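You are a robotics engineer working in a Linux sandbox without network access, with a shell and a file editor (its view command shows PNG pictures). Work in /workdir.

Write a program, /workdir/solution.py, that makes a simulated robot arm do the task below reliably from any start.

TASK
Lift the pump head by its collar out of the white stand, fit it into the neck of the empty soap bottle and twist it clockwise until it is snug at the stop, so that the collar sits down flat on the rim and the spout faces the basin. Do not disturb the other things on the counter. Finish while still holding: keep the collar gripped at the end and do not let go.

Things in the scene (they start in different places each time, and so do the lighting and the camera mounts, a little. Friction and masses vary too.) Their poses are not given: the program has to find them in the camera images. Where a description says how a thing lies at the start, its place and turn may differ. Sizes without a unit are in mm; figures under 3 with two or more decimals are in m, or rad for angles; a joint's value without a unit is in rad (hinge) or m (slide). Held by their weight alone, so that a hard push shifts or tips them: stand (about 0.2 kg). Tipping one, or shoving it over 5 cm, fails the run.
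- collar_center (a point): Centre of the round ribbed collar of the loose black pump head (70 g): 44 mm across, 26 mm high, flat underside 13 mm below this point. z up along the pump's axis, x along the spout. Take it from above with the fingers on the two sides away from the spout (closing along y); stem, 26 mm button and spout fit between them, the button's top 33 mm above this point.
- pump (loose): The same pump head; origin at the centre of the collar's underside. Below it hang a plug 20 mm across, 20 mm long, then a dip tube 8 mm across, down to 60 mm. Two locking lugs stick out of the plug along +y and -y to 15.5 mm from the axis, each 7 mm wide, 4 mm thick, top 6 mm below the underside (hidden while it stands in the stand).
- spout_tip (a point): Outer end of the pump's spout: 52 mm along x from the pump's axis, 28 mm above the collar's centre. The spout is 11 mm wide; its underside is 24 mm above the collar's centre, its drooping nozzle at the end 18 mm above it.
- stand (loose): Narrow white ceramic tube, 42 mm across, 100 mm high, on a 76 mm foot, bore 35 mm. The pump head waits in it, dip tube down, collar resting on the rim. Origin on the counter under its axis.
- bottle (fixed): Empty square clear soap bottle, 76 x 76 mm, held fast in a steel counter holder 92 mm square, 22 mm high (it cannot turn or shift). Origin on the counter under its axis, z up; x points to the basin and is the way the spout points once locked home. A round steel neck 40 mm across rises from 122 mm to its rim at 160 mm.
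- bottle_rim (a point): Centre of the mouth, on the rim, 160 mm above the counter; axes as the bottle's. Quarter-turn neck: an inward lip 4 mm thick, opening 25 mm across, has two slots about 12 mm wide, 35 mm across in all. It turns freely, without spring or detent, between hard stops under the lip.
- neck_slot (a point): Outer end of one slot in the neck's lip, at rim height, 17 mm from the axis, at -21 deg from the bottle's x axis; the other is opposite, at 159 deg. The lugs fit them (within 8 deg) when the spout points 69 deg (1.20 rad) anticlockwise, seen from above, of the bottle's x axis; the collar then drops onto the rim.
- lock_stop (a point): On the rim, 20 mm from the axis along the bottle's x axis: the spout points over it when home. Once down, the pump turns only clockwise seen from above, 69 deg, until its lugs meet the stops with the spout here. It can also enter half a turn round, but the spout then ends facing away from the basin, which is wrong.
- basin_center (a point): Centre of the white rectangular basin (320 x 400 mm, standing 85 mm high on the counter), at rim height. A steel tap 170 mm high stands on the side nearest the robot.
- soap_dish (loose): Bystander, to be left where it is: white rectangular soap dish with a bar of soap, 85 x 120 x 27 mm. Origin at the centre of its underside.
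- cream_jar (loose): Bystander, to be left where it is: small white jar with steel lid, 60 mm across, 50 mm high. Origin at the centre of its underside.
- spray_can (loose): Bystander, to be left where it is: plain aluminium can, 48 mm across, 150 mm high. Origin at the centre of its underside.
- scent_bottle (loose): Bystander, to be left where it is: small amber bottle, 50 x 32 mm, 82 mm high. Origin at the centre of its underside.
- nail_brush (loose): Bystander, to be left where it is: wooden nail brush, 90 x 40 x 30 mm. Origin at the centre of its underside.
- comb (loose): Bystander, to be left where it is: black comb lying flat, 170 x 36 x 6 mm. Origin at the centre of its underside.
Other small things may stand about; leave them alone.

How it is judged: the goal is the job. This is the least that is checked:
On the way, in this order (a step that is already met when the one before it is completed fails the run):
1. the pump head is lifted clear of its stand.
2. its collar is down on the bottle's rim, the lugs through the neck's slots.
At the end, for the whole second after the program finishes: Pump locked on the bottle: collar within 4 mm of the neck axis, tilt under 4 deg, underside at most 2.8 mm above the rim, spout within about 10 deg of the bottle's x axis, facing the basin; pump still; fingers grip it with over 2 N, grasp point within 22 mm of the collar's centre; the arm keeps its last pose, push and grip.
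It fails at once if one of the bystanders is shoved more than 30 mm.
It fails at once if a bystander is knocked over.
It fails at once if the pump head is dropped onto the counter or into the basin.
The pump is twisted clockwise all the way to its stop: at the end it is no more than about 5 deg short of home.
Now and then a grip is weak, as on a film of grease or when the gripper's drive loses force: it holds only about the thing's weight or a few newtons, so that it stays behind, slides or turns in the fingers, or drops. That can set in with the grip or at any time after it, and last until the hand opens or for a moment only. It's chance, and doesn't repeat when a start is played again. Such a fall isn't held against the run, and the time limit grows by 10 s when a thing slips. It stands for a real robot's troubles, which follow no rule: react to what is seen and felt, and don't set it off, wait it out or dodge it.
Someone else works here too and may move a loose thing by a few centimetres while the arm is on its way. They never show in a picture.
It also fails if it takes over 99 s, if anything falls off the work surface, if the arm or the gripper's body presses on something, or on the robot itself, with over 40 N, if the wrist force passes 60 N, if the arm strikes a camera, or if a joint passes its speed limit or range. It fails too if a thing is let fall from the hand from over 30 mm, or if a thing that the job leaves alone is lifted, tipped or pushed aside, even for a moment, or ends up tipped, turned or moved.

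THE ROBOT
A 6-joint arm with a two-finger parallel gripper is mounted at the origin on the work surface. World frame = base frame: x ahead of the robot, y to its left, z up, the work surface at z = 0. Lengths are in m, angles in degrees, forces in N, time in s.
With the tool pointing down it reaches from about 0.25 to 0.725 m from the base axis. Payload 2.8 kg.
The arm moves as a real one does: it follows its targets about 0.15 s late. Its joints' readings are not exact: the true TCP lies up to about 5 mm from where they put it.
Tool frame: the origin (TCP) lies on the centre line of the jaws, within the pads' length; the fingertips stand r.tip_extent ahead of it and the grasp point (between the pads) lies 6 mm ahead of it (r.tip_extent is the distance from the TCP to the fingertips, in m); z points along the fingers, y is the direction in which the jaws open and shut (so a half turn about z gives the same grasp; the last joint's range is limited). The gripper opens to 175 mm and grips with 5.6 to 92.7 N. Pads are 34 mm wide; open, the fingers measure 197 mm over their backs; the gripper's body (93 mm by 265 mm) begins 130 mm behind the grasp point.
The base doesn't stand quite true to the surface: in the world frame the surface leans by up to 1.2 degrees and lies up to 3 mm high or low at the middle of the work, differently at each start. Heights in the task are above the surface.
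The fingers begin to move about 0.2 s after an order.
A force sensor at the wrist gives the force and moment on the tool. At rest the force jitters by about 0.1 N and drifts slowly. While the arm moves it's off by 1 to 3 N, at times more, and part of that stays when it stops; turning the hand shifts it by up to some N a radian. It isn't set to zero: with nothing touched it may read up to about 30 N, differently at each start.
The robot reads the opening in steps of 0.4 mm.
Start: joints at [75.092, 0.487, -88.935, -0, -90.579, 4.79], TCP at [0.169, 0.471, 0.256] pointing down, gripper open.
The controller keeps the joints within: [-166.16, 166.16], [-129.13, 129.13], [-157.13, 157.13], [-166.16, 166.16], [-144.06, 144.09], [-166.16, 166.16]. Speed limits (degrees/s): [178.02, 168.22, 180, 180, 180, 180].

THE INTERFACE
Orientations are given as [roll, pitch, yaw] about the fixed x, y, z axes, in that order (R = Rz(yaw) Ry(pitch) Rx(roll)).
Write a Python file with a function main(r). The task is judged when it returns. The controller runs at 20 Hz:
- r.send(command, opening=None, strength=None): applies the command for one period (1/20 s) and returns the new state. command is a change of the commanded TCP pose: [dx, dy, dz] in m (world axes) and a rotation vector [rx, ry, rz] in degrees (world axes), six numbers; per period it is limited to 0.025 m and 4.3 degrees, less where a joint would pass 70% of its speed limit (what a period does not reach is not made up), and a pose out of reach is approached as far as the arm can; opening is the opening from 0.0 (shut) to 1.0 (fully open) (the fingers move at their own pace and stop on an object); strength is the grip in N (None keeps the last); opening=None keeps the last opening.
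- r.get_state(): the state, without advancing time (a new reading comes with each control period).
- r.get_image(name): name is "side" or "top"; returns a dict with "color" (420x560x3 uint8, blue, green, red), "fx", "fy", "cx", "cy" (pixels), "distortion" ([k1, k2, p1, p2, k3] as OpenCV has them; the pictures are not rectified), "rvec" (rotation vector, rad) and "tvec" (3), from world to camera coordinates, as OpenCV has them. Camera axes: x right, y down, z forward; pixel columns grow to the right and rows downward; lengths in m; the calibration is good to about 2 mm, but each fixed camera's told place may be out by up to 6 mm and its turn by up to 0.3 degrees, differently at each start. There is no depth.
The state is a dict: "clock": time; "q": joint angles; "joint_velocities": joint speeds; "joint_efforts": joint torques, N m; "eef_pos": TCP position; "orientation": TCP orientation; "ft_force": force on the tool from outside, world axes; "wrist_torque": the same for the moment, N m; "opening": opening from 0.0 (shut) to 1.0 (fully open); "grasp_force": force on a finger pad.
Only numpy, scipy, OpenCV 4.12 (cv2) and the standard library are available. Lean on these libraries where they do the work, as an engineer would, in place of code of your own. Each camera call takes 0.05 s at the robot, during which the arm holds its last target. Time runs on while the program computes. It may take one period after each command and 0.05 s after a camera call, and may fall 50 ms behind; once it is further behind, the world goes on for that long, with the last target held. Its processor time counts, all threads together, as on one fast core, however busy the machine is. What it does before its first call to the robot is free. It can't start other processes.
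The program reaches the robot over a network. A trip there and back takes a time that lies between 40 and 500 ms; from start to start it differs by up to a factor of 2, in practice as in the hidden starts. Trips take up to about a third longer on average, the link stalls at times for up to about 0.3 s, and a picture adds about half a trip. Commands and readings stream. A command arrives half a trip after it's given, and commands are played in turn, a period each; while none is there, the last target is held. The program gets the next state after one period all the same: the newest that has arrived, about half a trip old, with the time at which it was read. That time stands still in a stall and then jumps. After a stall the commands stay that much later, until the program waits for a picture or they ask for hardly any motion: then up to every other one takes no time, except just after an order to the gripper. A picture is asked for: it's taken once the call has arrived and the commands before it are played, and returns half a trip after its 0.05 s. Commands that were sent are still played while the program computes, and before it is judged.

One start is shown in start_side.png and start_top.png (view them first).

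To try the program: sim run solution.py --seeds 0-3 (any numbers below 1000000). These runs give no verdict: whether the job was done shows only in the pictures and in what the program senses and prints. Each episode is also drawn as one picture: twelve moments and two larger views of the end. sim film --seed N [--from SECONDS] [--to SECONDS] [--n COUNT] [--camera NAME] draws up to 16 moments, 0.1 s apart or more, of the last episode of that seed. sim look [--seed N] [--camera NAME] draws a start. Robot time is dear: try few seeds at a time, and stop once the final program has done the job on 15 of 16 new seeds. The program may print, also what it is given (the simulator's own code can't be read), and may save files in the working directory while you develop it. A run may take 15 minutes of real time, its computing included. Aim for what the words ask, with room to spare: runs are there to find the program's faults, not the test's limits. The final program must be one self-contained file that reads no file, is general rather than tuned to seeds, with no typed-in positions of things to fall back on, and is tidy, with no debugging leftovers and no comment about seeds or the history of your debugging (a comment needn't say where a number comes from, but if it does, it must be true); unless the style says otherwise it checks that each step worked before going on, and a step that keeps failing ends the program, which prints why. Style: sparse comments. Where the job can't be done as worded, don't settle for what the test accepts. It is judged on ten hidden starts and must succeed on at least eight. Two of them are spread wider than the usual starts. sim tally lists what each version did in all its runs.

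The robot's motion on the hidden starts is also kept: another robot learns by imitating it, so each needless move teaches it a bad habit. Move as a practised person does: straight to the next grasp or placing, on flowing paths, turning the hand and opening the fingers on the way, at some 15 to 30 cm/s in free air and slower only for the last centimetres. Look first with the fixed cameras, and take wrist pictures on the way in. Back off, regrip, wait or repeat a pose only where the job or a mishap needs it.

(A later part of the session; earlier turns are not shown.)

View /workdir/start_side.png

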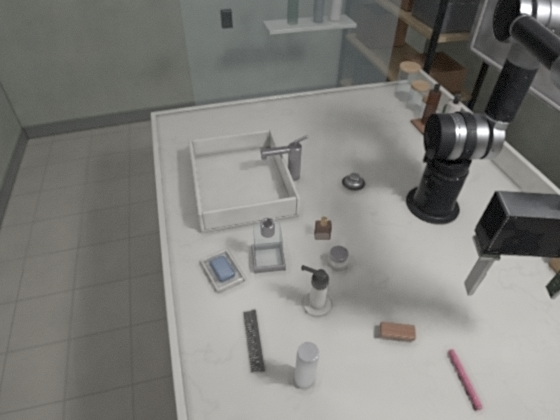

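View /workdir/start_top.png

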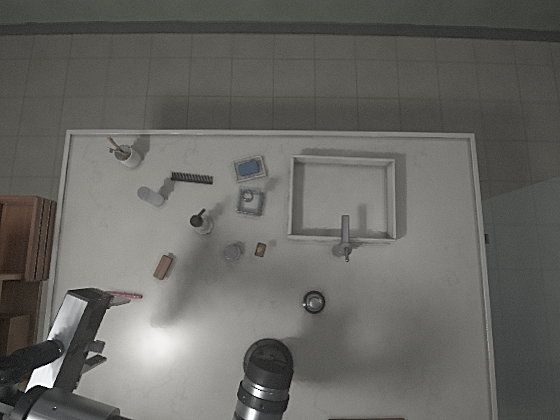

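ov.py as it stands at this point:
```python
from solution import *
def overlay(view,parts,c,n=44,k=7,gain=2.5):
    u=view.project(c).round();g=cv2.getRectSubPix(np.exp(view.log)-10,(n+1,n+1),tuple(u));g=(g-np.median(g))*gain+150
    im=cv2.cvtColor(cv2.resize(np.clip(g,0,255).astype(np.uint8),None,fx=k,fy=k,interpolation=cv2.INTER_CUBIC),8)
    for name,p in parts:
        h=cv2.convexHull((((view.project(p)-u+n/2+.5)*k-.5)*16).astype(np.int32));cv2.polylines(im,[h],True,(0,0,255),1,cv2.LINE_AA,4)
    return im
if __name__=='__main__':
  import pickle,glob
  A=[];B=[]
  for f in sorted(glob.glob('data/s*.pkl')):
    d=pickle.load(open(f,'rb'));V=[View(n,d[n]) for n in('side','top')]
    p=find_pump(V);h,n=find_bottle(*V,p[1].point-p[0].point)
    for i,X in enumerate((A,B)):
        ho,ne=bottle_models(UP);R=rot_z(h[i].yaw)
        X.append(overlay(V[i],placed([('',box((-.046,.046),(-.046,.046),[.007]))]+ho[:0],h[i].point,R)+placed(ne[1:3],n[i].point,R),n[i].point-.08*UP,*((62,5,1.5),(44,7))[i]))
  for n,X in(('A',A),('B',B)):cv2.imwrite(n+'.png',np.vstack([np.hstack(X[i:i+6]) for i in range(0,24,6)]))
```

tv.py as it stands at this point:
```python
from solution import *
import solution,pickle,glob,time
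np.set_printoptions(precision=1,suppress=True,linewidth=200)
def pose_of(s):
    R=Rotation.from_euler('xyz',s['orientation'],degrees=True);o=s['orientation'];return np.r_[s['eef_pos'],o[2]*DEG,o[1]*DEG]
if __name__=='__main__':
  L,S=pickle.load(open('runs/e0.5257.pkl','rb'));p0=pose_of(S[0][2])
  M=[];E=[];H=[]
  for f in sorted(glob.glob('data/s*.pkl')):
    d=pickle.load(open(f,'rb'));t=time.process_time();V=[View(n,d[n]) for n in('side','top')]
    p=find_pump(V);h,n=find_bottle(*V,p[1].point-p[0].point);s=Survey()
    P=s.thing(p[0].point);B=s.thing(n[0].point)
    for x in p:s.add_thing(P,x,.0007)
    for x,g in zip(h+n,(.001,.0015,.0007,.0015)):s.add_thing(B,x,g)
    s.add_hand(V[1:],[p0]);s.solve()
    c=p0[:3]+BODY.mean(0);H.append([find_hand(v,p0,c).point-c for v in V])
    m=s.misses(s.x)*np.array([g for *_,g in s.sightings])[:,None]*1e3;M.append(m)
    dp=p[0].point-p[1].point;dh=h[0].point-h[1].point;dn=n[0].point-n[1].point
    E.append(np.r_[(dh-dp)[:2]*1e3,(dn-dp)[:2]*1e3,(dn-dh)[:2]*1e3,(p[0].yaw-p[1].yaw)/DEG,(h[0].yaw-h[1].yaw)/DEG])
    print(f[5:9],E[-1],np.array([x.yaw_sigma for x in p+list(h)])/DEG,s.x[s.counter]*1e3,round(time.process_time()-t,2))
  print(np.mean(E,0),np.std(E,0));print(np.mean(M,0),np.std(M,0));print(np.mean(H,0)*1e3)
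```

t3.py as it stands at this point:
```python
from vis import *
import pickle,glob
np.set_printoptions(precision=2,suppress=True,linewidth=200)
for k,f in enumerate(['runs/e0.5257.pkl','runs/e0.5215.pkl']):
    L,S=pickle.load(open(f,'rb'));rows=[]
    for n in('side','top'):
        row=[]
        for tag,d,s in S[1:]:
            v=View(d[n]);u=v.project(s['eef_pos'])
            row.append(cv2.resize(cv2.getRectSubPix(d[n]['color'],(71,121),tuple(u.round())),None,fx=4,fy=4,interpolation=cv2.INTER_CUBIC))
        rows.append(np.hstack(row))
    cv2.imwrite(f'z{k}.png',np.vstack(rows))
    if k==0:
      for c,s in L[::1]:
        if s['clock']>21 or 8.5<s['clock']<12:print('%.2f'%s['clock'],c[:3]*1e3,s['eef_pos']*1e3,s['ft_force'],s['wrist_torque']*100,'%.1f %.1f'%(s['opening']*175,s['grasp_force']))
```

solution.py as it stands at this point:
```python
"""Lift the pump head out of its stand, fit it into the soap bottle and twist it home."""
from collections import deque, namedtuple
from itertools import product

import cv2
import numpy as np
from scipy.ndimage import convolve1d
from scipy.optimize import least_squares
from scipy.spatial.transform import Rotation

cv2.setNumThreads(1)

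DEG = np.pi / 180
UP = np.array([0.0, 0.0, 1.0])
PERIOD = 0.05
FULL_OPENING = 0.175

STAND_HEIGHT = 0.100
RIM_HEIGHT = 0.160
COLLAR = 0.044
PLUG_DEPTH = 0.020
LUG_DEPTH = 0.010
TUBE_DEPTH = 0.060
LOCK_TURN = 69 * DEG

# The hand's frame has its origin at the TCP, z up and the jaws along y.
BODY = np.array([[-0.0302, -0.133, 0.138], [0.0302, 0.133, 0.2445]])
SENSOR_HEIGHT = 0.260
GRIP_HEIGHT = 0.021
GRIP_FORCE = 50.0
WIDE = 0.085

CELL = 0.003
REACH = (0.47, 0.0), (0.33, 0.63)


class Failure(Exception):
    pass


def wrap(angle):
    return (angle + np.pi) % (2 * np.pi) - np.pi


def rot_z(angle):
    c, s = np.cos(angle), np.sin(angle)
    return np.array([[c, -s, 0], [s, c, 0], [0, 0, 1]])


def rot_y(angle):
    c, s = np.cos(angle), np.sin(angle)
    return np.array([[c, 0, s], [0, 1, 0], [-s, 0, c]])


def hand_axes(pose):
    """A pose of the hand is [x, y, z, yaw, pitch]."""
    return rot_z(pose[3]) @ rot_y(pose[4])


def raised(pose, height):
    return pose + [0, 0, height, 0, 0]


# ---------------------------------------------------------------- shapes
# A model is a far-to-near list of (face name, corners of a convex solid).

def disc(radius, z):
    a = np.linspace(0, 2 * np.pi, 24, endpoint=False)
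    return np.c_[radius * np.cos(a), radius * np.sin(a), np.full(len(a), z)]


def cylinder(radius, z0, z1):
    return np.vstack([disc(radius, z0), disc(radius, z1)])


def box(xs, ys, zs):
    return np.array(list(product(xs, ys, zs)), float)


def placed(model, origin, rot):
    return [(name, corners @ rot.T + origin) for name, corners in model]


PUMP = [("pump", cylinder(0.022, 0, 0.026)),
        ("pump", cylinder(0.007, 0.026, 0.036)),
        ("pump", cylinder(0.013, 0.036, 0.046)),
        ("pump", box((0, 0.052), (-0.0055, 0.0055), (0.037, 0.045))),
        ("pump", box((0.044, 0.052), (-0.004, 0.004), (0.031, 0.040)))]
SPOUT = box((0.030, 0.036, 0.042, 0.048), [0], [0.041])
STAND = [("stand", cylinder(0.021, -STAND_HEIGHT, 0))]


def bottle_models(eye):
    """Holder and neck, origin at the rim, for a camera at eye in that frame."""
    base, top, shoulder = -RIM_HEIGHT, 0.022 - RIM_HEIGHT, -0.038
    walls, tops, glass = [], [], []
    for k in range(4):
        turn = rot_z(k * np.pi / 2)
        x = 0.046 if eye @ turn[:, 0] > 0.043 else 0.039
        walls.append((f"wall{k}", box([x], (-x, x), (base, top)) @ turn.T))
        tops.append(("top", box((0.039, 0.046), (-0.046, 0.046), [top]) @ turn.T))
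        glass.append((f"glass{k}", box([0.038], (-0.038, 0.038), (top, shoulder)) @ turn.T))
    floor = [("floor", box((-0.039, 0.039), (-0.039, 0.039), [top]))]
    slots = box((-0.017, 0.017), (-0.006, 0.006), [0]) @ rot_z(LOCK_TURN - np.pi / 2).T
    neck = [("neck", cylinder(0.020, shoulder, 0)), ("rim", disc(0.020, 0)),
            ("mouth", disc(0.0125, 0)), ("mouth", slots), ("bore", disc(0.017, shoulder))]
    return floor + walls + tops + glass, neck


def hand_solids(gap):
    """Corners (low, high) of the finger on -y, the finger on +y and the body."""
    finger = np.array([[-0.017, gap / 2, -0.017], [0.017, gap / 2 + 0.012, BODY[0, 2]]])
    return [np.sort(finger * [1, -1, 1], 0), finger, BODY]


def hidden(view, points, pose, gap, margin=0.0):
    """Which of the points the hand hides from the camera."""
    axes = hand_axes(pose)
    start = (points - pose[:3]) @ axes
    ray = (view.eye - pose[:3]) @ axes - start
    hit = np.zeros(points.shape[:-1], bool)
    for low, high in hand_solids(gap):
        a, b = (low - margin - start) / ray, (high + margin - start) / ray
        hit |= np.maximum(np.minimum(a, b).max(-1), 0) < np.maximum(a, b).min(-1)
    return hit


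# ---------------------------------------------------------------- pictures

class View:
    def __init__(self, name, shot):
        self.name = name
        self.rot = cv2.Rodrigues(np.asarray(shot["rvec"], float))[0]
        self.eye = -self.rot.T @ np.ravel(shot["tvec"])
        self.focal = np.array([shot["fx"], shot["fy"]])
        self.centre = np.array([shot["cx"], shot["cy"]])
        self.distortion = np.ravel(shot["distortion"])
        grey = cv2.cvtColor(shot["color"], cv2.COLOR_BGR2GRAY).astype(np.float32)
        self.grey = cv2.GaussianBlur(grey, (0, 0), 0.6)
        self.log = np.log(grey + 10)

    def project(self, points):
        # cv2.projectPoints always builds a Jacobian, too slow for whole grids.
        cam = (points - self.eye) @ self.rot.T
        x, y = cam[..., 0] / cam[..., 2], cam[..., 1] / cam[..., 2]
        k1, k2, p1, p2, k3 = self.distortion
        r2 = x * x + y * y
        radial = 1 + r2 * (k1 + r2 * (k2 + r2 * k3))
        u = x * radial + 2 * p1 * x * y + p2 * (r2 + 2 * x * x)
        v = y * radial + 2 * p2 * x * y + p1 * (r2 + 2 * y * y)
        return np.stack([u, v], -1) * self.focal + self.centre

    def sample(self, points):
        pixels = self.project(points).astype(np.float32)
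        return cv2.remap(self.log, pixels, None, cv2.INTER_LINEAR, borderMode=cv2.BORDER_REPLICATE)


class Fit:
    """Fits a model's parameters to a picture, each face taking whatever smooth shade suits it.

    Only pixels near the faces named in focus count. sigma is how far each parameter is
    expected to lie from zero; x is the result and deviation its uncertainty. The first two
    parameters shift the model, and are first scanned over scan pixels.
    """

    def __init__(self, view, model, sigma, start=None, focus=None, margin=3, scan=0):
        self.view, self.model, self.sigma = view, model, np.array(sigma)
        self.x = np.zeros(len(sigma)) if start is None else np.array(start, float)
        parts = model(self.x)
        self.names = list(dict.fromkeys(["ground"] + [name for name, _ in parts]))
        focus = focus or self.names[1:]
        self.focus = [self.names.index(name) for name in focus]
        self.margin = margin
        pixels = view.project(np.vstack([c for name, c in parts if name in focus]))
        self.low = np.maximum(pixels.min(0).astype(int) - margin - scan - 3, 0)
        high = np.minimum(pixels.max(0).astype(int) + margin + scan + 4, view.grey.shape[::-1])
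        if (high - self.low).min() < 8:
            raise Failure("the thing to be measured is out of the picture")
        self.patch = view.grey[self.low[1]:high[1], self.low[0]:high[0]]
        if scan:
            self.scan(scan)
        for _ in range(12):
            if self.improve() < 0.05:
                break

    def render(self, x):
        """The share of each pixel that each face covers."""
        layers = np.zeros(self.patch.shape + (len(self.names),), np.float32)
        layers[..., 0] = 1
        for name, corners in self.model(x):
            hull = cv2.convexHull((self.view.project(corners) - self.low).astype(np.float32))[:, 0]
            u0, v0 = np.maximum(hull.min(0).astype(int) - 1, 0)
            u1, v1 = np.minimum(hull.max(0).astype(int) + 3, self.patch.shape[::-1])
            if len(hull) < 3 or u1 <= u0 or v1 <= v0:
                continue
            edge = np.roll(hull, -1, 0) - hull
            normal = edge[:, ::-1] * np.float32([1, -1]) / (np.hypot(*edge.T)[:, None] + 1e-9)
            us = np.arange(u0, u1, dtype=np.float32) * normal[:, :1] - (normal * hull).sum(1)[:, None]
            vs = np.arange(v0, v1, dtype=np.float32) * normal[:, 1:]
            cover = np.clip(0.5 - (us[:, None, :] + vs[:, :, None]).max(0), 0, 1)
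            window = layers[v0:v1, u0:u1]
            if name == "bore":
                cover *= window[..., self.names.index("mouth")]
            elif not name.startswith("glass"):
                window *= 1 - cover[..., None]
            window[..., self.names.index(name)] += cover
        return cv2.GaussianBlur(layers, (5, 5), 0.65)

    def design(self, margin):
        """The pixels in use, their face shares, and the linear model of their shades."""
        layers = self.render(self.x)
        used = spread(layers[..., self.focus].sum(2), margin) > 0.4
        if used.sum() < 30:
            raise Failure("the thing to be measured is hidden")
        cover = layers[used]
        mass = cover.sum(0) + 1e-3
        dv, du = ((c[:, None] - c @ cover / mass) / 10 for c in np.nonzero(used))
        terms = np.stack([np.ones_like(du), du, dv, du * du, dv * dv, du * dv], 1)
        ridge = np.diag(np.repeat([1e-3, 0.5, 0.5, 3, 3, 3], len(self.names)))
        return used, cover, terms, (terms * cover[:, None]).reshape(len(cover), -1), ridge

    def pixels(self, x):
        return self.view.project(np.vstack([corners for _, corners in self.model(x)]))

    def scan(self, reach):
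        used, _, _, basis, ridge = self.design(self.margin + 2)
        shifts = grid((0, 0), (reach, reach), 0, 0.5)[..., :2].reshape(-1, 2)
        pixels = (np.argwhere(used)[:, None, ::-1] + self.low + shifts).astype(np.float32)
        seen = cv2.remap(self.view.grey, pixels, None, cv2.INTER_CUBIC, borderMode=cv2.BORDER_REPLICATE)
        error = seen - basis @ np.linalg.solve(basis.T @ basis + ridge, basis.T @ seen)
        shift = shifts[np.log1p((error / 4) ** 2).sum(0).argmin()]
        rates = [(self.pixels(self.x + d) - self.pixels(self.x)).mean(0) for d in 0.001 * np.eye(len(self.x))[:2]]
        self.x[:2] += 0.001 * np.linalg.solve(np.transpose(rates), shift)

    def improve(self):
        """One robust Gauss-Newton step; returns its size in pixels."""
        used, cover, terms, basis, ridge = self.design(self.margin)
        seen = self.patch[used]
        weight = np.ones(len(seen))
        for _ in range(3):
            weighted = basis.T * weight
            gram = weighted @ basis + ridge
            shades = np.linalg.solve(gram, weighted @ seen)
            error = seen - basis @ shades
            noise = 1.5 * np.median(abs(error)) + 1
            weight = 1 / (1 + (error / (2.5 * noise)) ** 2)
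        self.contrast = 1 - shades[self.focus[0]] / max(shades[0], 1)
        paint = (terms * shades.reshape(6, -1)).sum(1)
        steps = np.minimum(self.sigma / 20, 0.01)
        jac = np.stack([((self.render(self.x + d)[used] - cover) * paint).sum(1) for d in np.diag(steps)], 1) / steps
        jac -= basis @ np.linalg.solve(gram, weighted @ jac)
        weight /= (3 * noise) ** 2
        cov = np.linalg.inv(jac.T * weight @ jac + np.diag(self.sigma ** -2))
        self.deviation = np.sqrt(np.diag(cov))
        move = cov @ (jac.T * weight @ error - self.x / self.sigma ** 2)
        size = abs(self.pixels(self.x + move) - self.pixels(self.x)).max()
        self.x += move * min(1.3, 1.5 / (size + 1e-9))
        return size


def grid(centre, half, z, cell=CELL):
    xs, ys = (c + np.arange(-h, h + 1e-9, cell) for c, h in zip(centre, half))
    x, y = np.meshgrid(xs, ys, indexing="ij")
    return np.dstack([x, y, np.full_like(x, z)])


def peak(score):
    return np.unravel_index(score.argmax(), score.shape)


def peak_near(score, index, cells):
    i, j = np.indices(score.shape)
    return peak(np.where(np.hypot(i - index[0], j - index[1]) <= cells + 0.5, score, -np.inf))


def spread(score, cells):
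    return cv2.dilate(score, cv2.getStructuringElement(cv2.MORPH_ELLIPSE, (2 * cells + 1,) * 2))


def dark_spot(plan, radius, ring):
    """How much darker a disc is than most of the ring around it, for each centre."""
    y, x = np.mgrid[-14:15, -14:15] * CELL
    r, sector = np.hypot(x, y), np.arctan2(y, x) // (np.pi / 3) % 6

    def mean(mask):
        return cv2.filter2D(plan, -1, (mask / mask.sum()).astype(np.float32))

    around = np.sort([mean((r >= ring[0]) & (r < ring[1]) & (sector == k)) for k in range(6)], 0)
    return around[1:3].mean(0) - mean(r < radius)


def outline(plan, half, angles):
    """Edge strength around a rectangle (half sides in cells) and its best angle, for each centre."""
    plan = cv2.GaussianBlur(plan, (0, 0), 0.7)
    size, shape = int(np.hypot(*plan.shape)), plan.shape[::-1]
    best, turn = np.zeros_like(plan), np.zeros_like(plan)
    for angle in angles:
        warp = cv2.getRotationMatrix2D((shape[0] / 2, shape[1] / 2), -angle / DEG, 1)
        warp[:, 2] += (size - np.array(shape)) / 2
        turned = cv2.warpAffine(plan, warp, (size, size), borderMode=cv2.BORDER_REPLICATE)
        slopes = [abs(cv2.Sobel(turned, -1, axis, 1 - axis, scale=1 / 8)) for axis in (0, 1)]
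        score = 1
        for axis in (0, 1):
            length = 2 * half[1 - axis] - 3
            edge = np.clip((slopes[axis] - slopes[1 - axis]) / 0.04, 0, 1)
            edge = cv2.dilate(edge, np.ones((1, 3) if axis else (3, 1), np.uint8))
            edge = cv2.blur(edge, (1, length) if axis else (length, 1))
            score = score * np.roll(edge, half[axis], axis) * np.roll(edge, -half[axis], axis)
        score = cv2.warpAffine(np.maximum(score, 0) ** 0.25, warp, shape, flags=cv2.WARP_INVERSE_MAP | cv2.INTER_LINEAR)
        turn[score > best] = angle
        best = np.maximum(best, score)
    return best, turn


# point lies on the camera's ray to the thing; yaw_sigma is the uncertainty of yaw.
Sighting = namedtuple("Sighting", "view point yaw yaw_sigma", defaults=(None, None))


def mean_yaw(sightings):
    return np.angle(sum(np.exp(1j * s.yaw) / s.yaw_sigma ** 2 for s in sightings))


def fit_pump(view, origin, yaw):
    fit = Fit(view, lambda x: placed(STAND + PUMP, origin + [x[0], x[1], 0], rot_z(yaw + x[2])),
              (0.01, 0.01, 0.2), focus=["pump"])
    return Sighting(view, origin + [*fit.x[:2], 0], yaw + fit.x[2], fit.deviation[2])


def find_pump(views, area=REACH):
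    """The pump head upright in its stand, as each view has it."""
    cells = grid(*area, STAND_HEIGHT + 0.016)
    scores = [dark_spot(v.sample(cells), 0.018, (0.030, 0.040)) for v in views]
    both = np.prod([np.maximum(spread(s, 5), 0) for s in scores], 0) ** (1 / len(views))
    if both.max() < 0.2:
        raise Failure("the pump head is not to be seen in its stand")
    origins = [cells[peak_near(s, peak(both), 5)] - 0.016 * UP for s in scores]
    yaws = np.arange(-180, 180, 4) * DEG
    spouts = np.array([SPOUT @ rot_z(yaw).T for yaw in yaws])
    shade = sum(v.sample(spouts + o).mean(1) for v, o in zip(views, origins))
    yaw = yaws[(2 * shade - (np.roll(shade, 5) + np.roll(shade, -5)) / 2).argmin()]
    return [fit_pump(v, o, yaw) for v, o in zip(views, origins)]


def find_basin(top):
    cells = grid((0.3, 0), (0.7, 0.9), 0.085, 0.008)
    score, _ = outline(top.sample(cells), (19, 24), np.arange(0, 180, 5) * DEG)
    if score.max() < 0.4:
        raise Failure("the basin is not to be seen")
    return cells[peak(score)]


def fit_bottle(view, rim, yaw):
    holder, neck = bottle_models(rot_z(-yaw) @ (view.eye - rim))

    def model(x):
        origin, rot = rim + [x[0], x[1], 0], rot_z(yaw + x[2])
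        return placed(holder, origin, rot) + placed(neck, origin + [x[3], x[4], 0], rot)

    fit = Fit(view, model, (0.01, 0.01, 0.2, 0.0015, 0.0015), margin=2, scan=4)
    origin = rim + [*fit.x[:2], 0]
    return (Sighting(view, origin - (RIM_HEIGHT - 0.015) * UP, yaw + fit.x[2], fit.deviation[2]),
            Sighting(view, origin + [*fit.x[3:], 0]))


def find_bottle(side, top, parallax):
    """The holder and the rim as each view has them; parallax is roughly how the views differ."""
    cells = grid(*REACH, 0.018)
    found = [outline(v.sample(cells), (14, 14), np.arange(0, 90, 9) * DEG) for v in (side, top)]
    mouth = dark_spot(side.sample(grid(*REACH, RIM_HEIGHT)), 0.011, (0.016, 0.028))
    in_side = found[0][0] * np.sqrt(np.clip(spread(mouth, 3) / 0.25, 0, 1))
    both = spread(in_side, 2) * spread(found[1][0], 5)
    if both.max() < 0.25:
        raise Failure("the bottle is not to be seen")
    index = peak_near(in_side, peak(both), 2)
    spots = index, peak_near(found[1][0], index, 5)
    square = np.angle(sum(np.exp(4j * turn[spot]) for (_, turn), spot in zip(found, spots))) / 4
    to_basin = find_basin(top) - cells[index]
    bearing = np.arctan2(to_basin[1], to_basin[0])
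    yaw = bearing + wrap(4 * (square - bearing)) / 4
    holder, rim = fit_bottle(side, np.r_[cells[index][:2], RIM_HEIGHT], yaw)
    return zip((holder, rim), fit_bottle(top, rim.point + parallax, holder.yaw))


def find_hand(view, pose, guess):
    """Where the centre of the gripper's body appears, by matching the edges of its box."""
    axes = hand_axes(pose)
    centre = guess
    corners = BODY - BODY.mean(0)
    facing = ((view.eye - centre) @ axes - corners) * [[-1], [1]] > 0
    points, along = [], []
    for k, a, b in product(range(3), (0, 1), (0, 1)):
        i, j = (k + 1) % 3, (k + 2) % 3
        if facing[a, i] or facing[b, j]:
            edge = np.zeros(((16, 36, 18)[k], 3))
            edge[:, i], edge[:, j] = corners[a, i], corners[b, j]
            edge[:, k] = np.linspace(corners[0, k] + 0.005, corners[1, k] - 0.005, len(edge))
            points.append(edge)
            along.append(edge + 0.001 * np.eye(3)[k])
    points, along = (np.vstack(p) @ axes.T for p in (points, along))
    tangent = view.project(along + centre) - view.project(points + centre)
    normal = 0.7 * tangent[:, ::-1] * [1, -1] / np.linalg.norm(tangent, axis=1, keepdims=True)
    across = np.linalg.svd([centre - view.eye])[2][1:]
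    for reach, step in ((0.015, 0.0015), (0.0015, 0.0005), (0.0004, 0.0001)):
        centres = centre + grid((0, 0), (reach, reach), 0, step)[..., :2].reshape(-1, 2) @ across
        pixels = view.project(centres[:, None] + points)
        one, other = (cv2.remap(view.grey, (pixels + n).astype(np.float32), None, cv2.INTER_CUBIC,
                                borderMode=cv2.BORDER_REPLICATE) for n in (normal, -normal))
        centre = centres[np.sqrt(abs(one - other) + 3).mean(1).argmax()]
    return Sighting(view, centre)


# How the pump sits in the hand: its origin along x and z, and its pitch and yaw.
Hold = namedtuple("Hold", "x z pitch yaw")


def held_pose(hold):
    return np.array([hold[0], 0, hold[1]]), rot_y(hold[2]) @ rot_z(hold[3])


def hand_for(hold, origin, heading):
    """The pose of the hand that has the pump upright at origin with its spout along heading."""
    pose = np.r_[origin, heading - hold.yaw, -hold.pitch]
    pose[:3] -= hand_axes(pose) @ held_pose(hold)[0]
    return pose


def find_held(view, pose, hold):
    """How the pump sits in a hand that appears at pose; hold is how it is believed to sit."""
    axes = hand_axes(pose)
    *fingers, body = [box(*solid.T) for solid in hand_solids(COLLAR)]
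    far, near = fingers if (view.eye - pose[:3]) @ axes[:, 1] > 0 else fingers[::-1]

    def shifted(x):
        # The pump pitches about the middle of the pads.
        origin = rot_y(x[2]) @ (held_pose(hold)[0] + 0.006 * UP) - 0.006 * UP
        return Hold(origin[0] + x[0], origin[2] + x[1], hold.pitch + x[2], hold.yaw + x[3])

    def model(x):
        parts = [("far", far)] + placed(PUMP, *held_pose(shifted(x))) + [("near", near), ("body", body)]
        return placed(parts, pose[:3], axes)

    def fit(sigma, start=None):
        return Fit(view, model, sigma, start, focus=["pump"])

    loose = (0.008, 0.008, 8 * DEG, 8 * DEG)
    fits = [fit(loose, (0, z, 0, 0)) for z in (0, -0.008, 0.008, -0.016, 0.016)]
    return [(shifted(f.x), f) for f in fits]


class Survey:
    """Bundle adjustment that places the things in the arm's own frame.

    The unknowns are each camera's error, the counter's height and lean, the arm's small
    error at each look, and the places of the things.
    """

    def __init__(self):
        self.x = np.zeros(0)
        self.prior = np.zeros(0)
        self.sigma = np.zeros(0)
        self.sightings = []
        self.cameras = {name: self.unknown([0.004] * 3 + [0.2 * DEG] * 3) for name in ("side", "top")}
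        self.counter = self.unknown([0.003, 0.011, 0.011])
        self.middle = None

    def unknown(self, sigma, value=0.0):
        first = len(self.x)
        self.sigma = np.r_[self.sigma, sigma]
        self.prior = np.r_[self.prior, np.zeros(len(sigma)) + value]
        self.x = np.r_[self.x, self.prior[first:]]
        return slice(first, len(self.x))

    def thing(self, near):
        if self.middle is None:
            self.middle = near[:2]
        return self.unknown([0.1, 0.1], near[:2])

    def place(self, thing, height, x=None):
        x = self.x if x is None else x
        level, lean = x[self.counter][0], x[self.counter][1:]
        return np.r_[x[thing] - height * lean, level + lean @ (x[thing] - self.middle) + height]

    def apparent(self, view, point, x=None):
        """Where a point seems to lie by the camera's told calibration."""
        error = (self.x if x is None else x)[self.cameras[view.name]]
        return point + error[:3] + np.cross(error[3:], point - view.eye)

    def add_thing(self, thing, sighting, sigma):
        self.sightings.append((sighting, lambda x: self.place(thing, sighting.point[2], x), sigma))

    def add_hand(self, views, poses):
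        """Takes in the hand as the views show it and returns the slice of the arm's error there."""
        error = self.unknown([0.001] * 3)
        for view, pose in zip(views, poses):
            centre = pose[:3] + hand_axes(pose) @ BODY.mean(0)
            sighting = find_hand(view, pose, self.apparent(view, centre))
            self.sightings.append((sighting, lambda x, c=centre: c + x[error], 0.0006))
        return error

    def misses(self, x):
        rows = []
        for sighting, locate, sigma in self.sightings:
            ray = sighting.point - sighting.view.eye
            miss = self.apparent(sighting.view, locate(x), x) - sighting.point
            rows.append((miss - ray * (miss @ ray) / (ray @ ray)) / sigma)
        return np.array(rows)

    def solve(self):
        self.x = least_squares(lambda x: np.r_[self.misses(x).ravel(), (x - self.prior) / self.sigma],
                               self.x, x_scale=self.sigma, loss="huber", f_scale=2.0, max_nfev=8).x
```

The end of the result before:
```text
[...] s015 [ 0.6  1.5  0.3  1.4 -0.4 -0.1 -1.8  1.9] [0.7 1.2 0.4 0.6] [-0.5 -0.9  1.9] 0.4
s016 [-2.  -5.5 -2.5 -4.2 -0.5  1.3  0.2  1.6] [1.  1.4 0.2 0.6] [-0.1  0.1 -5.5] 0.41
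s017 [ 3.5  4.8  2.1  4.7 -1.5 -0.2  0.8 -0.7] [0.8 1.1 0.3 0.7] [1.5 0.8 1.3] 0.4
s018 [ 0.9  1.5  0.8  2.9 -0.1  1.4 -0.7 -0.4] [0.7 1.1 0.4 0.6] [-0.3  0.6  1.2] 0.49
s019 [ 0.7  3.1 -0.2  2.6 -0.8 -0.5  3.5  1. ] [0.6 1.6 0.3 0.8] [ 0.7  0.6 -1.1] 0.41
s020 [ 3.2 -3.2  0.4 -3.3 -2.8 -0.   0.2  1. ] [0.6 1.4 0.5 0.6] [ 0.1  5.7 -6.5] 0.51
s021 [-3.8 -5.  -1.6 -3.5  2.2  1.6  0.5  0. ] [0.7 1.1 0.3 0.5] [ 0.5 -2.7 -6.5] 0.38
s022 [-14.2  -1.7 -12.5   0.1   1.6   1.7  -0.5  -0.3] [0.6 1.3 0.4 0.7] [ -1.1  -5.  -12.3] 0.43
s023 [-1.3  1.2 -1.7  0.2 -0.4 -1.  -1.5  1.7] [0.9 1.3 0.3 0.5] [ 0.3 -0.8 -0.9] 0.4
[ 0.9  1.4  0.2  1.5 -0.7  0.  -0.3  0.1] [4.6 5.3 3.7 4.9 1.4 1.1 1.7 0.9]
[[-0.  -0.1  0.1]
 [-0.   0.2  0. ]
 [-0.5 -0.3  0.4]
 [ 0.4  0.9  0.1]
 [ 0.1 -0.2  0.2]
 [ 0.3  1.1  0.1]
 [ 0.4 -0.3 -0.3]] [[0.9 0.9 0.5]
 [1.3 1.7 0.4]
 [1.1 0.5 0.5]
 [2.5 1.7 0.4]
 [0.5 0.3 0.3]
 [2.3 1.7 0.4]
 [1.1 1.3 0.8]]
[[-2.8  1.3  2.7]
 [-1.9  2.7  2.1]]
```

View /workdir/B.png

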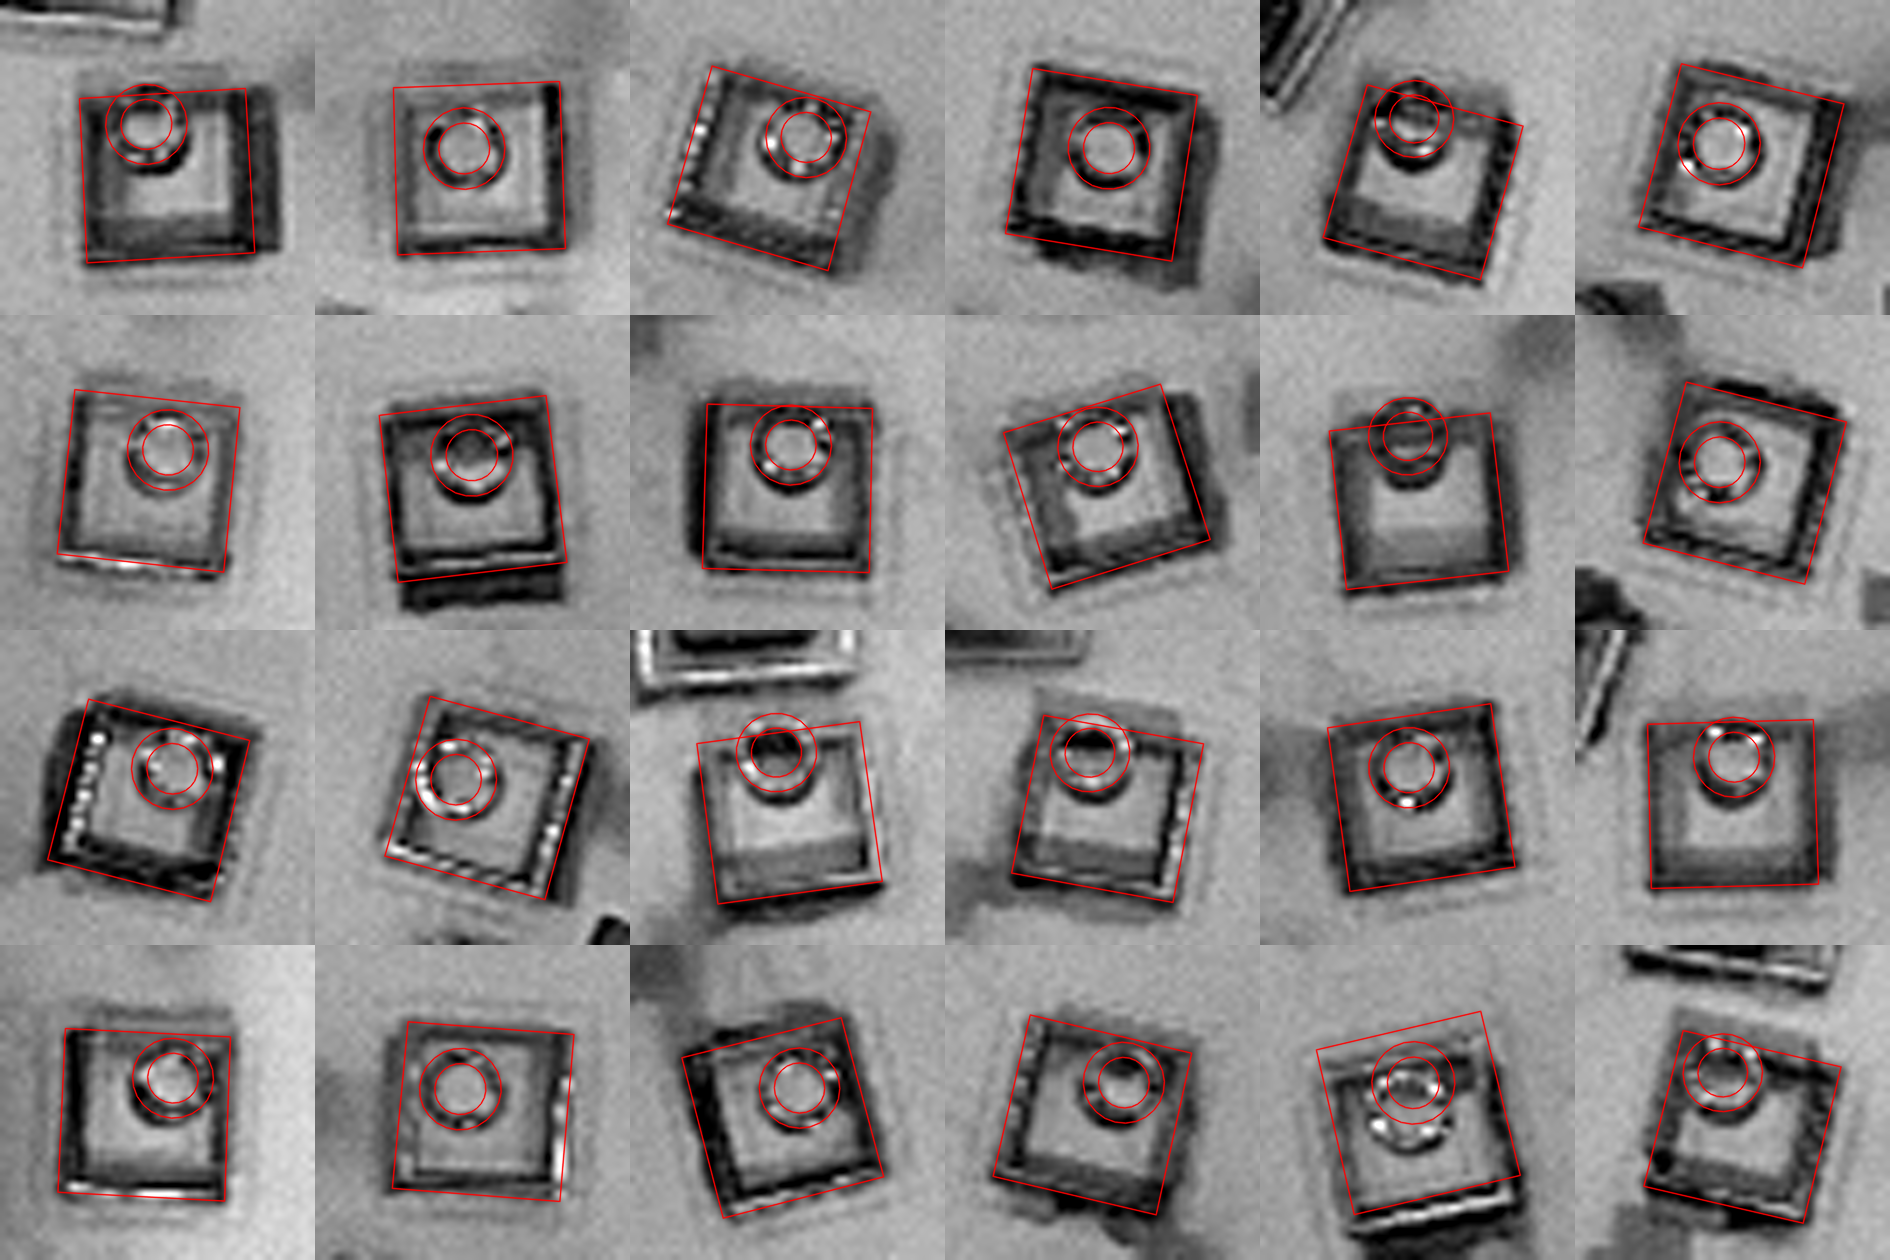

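```bash
cd /workdir; python3 - <<'E'
s=open('solution.py').read()
a=s.index("    def solve(self):\n        self.x = least")
s=s[:a]+'''    def solve(self):
        """The problem is all but linear: one Jacobian serves, with outliers weighted down."""
        miss = self.misses(self.x).ravel()
        jac = approx_fprime(self.x, lambda x: self.misses(x).ravel(), 1e-5)
        weight = np.ones(len(miss))
        for _ in range(6):
            move = np.linalg.solve(jac.T * weight @ jac + np.diag(self.sigma ** -2),
                                   (self.prior - self.x) / self.sigma ** 2 - jac.T * weight @ miss)
            weight = np.repeat(1 / (1 + ((miss + jac @ move).reshape(-1, 3) ** 2).sum(1) / 9), 3)
        self.x = self.x + move
'''
s=s.replace("import least_squares","import approx_fprime")
s=s.replace("0.138], [0.0302, 0.133, 0.2445]","0.142], [0.0302, 0.133, 0.2485]")
a=s.index("    def scan(self");b=s.index("    def improve")
s=s[:a]+'''    def scan(self):
        """Tries the shifts of the first two parameters within 2.5 sigma, keeping the best."""
        used, _, _, basis, ridge = self.design(self.margin + 2)
        moves = grid((0, 0), 2.5 * self.sigma[:2], 0, 0.0015)[..., :2].reshape(-1, 2)
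        rates = [(self.pixels(self.x + d) - self.pixels(self.x)).mean(0) / 0.001 for d in 0.001 * np.eye(len(self.x))[:2]]
        pixels = (np.argwhere(used)[:, None, ::-1] + self.low + moves @ rates).astype(np.float32)
        seen = cv2.remap(self.view.grey, pixels, None, cv2.INTER_CUBIC, borderMode=cv2.BORDER_REPLICATE)
        error = seen - basis @ np.linalg.solve(basis.T @ basis + ridge, basis.T @ seen)
        cost = np.log1p((error / 4) ** 2).sum(0) / 10 + ((moves / self.sigma[:2]) ** 2).sum(1)
        self.x[:2] += moves[cost.argmin()]

'''+s[b:]
s=s.replace("scan=0):","scan=False):").replace("self.scan(scan)","self.scan()").replace("margin - scan - 3","margin - 7").replace("margin + scan + 4","margin + 8")
s=s.replace('''deviation its uncertainty. The first two
    parameters shift the model, and are first scanned over scan pixels.''','''deviation its uncertainty.''')
a=s.index("def fit_bottle");b=s.index("def find_bottle")
s=s[:a]+'''def fit_bottle(view, rim, yaw, axes, sigma):
    """Sightings of the holder and the rim, sought within sigma of rim along the two axes."""
    holder, neck = bottle_models(rot_z(-yaw) @ (view.eye - rim))

    def model(x):
        origin, rot = rim + axes @ x[:2], rot_z(yaw + x[2])
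        return placed(holder, origin, rot) + placed(neck, origin + [x[3], x[4], 0], rot)

    fit = Fit(view, model, (*sigma, 0.2, 0.0015, 0.0015), margin=2, scan=True)
    origin = rim + axes @ fit.x[:2]
    return (Sighting(view, origin - (RIM_HEIGHT - 0.015) * UP, yaw + fit.x[2], fit.deviation[2]),
            Sighting(view, origin + [*fit.x[3:], 0]))


'''+s[b:]
s=s.replace('''RIM_HEIGHT], yaw)
    return zip((holder, rim), fit_bottle(top, rim.point + parallax, holder.yaw))''','''RIM_HEIGHT], yaw, np.eye(3, 2), (0.005, 0.005))
    # An error in height moves the side view's answer along its line of sight.
    ray = rim.point - side.eye
    axes = rot_z(np.arctan2(ray[1], ray[0]))[:, :2]
    return zip((holder, rim), fit_bottle(top, rim.point + parallax, holder.yaw, axes, (0.007, 0.0024)))''')
open('solution.py','w').write(s)
E
cat > t6.py <<'E'
from tv import *
from ov import overlay
ims=[]
for f in['runs/e0.5257.pkl','runs/e0.5215.pkl']:
    L,S=pickle.load(open(f,'rb'));S={t:([View(n,d[n]) for n in('side','top')],pose_of(s),s) for t,d,s in S}
    V=S['start'][0];p=find_pump(V);h,n=find_bottle(*V,p[1].point-p[0].point);s=Survey()
    P=s.thing(p[0].point);B=s.thing(n[0].point)
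    for x in p:s.add_thing(P,x,.0007)
    for x,g in zip(h+n,(.001,.002,.0007,.0012)):s.add_thing(B,x,g)
    s.add_hand(V[1:],[S['start'][1]]);s.solve();print(s.place(P,.1)*1e3,s.place(B,.16)*1e3)
    e1=s.add_hand(S['hover'][0],[S['hover'][1]]*2);s.solve();print(s.place(P,.1)*1e3,s.place(B,.16)*1e3)
    e2=s.add_hand(S['above'][0],[S['above'][1]]*2);s.solve();print(s.place(P,.1)*1e3,s.place(B,.16)*1e3,s.x[e1]*1e3,s.x[e2]*1e3)
    print(s.misses(s.x).T)
    g=S['gripped'][1];o=(s.place(P,.1)-s.x[e1]-g[:3])@hand_axes(g);hold=Hold(o[0],o[2],0,0);print('hold',o*1e3)
    print('target',hand_for(hold,s.place(B,.16)-s.x[e2]+.02*UP,h[0].yaw+LOCK_TURN)*1e3,'was',S['tube'][1]*1e3)
    for t in('hover','gripped','lifted','above','contact'):
        V,pose,st=S[t];v=V[0];c=pose[:3]+BODY.mean(0);ap=pose.copy();ap[:3]+=find_hand(v,pose,s.apparent(v,c)).point-c
        ap[:3]+=s.apparent(v,pose[:3])-pose[:3]-(s.apparent(v,c)-c)
        parts=[('',box(*x.T)) for x in hand_solids(st['opening']*.175)]
        if t!='hover':
            parts+=placed(PUMP[::3],*held_pose(hold))
            try:
              for hh,ff in find_held(v,ap,hold):print(t,ff.x*[1e3,1e3,57,57],ff.deviation*[1e3,1e3,57,57],round(ff.contrast,2))
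            except Failure as e:print(e)
        ims.append(overlay(v,placed(parts,ap[:3],hand_axes(ap)),pose[:3],64,6,1.3))
cv2.imwrite('A.png',np.vstack([np.hstack(ims[:5]),np.hstack(ims[5:])]))
E
export OPENBLAS_NUM_THREADS=1; python3 tv.py; python3 t6.py
```

View /workdir/A.png

```text
s000 [ 4.4 11.   2.   8.3 -2.4 -2.7  3.   0.2] [0.8 1.2 0.3 0.7] [ 2.3  0.1 15.5] 0.46
s001 [-1.9 -2.5 -2.2 -2.1 -0.3  0.4 -2.2  0.2] [0.8 1.5 0.4 0.6] [-0.2 -5.3 -4.9] 0.38
s002 [ 3.2 11.5  3.4 13.   0.2  1.5  0.3 -0.7] [1.  1.2 0.3 0.8] [-0.3 -0.5 15.7] 0.37
s003 [ 1.  -0.8  0.5  0.1 -0.5  1.  -3.1 -0.9] [0.8 1.  0.3 0.6] [-0.7  6.1 -4.5] 0.35
s004 [ 2.2  2.3  2.4  1.7  0.2 -0.5  1.2  1.2] [0.8 1.3 0.3 0.6] [-0.3 -2.9  3. ] 0.48
s005 [ 3.2  6.6  2.5  4.9 -0.7 -1.7  0.6 -1.3] [0.7 1.1 0.3 0.6] [ 1.2  0.7 11.4] 0.4
s006 [-3.7 -0.6 -3.3 -1.1  0.4 -0.5 -2.7  0.6] [0.7 1.1 0.3 0.5] [-0.2  0.4 -4.8] 0.46
s007 [ 1.   3.5  0.2  3.3 -0.8 -0.2 -1.6 -0.3] [0.8 1.3 0.3 0.5] [1.4 1.2 9.6] 0.37
s008 [ 1.2 -0.1  1.4 -0.8  0.2 -0.7 -1.1 -0.1] [1.2 1.4 0.3 0.8] [ 0.9 -3.5 -0.9] 0.37
s009 [0.7 4.5 1.4 5.2 0.7 0.7 0.  0.5] [1.7 1.1 0.3 0.9] [-1.  -7.5  4.7] 0.4
s010 [ 3.4  8.   3.2  7.5 -0.2 -0.5  1.4 -0.9] [0.6 1.2 0.4 0.6] [-0.2 -3.9  9.5] 0.52
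s011 [ 2.1  0.3  0.7  0.7 -1.4  0.4  0.   0.3] [0.6 1.7 0.2 0.7] [-0.1  5.6 -2.5] 0.36
s012 [ 4.4 -7.2  3.8 -7.9 -0.7 -0.7 -1.6  0.9] [0.7 1.7 0.4 0.5] [ 0.2  2.9 -6.2] 0.36
s013 [ 1.7  2.1  0.7  1.  -1.  -1.2  1.2  1.2] [0.8 0.9 0.3 0.4] [0.9 3.6 0.6] 0.47
s014 [-2.  -3.5 -4.1 -2.9 -2.1  0.6 -2.4  1.2] [0.8 1.3 0.3 0.4] [-0.3  8.9 -4.1] 0.41
s015 [ 0.1  1.6  0.1  1.2  0.  -0.3 -1.7  1.3] [0.7 1.2 0.3 0.6] [-0.1 -1.9  4.2] 0.36
s016 [-1.6 -3.5 -2.4 -3.7 -0.7 -0.2  0.2  1.3] [1.  1.4 0.2 0.7] [ 0.4 -1.  -4.8] 0.34
s017 [ 4.2  5.9  2.3  4.9 -2.  -1.   0.8  0.1] [0.8 1.1 0.3 0.6] [ 2.   0.9 11.5] 0.37
s018 [ 2.9  2.8  1.5  3.6 -1.4  0.7 -0.7  0.2] [0.7 1.1 0.4 0.8] [0.1 5.6 5.9] 0.42
s019 [ 0.9  3.8 -0.   2.9 -0.9 -0.9  3.5  0.6] [0.6 1.6 0.3 0.8] [1.3 2.4 7.7] 0.38
s020 [ 3.  -3.5  0.2 -2.3 -2.8  1.1  0.2  0.7] [0.6 1.4 0.5 0.6] [ 0.1  5.2 -5.3] 0.37
s021 [-2.4 -5.1 -1.4 -3.4  1.1  1.7  0.5  0.4] [0.7 1.1 0.1 0.5] [ -1.  -10.4 -10. ] 0.35
s022 [-0.8 -2.5  0.2 -1.5  1.   1.1 -0.5  0.8] [0.6 1.3 0.4 0.5] [-0.7 -5.4 -4.8] 0.39
s023 [-0.6  0.7 -1.5  0.2 -0.9 -0.5 -1.5  1.3] [0.9 1.3 0.3 0.5] [ 0.4 -3.  -1.9] 0.37
[ 1.1  1.5  0.5  1.4 -0.6 -0.1 -0.3  0.4] [2.3 4.7 2.1 4.4 1.  1.  1.7 0.8]
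[[ 0.1  0.1 -0. ]
 [-0.1 -0.1 -0. ]
 [-0.3  0.   0. ]
 [ 0.3  0.3  0.1]
 [ 0.1 -0.   0. ]
 [-0.   0.  -0. ]
 [ 0.   0.  -0. ]] [[0.2 0.2 0.2]
 [0.2 0.2 0.1]
 [0.4 0.2 0.2]
 [0.4 1.  0.1]
 [0.2 0.2 0.2]
 [0.5 0.2 0.1]
 [0.1 0.1 0. ]]
[[-1.4  2.3  0.3]
 [-1.7  1.1  1.1]]
[547.9 285.1  99.9] [466.5  44.9 161.6]
[546.8 282.   98.7] [465.1  41.5 160.5]
[546.2 280.8  99.6] [463.8  40.4 162.2] [-0.1  0.3  1.2] [ 0.9  1.  -0.9]
[[-0.5  0.5  0.1 -0.   0.1 -0.1  0.7  1.8 -1.5 -1.   0.3]
 [-0.3  0.3 -0.2 -0.7  0.5 -0.2  0.6 -0.2 -0.1  0.  -0.6]
 [ 0.3  0.1  0.1 -0.  -0.5 -0.   0.2 -0.7 -0.3  0.7 -0. ]]
hold [  6.5  -5.3 -23. ]
target [ 456.8   41.5  206.2 -343.1    0. ] was [ 461.2   46.6  218.6 -346.8   -0. ]
the thing to be measured is hidden
lifted [ 0.1  6.7  1.9 -0.9] [1.2 2.4 4.3 7.7] 0.36
lifted [ 0.5  6.3  3.2 -1.1] [1.  3.  4.4 7.8] 0.36
lifted [ 0.5  6.4  3.3 -1. ] [0.9 2.9 4.2 7.8] 0.35
lifted [ 0.5  6.4  3.3 -0.8] [0.9 2.9 4.2 7.8] 0.35
lifted [ 0.8  8.3  3.9 -0.8] [1.  2.9 4.2 7.7] 0.35
above [-2.5  7.5  1.8 -3.5] [0.4 0.8 1.3 2.5] 0.68
above [-1.4  0.6 14.8  3.9] [1.1 2.  3.4 5.6] 0.22
above [-2.6  7.5  1.8 -3.5] [0.4 0.9 1.3 2.6] 0.68
above [-1.4  0.6 14.8  4.1] [1.1 2.  3.4 5.6] 0.22
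above [-2.5  7.6  1.8 -3.4] [0.4 0.9 1.3 2.6] 0.68
contact [-0.4  3.   8.1 -6.5] [0.4 1.  2.1 3.3] 0.67
contact [-0.4  2.8  8.3 -6.8] [0.4 0.9 2.1 3.2] 0.66
contact [-0.2  5.4  7.1 -2.9] [0.3 0.8 1.4 2.4] 0.68
contact [-0.3 -6.2 11.7  4.7] [1.6 2.2 4.1 5.4] 0.18
contact [-0.2  5.3  7.2 -3.1] [0.3 0.8 1.4 2.4] 0.68
[539.  225.3  99.3] [438.4 -64.6 160. ]
[538.4 223.7  99.2] [437.6 -66.3 160. ]
[537.9 223.8  98.6] [437.  -66.2 159.1] [-0.2  0.6 -0.2] [ 0.6 -0.1  0.4]
[[ 0.3 -0.3 -0.6  0.4 -0.1  0.6  0.2  0.   0.1  0.3 -0.7]
 [-0.2  0.2  0.4 -0.2 -0.  -0.3  0.1 -0.2 -0.2  0.   0.1]
 [ 0.1  0.  -0.2  0.   0.1  0.1  0.   0.2 -0.  -0.2 -0.1]]
hold [ -1.2  -2.9 -22.6]
target [ 437.4  -66.7  201.3 -524.8    0. ] was [ 439.2  -64.3  218.6 -517.1    0. ]
gripped [ 0.8  4.7 -0.9  2.7] [0.7 1.3 1.2 1.2] 0.69
gripped [ 0.7  4.3 -1.   2.5] [0.7 1.2 1.3 1.1] 0.69
gripped [ 0.7  4.7 -1.   2.7] [0.8 1.4 1.2 1.2] 0.69
gripped [ 0.8  4.7 -0.9  2.8] [0.7 1.4 1.2 1.2] 0.69
gripped [ 0.7  4.6 -1.   2.7] [0.8 1.4 1.2 1.2] 0.69
lifted [-0.1  0.5 -2.3  1.1] [0.6 1.1 1.  1.1] 0.69
lifted [-0.2  0.1 -2.5  0.8] [0.6 1.2 1.  1.1] 0.69
lifted [-0.   0.8 -2.7  0.7] [0.6 1.2 1.  1. ] 0.69
lifted [-0.1  0.4 -2.4  1. ] [0.6 1.1 0.9 1.1] 0.69
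lifted [ 0.1  1.  -2.7  1. ] [0.6 1.2 1.  0.9] 0.69
above [ 1.5  4.1 -2.5  1.6] [0.3 0.7 1.4 2.5] 0.51
above [ 3.3 -3.8  8.1  9.2] [0.8 1.7 3.9 6. ] -0.09
above [ 1.5  4.3 -3.1  2.2] [0.3 0.8 1.3 2.7] 0.52
above [ 3.4 -3.9  8.5  8.7] [0.8 1.6 3.8 6. ] -0.09
above [ 1.5  4.3 -3.1  2.3] [0.3 0.8 1.4 2.9] 0.52
contact [ 1.6 -5.8 -0.6 -2. ] [0.7 2.  3.  5.4] -0.01
contact [ 1.5 -5.8 -0.6 -1.8] [0.7 2.  3.  5.2] -0.0
contact [-0.3  8.  -8.8 -5.3] [0.4 1.  2.1 3.1] 0.65
contact [ 1.5 -5.9 -1.   1.1] [0.7 1.7 3.  5.1] 0.04
contact [-0.3  7.9 -8.4 -6. ] [0.5 1.2 2.5 3.9] 0.65
```

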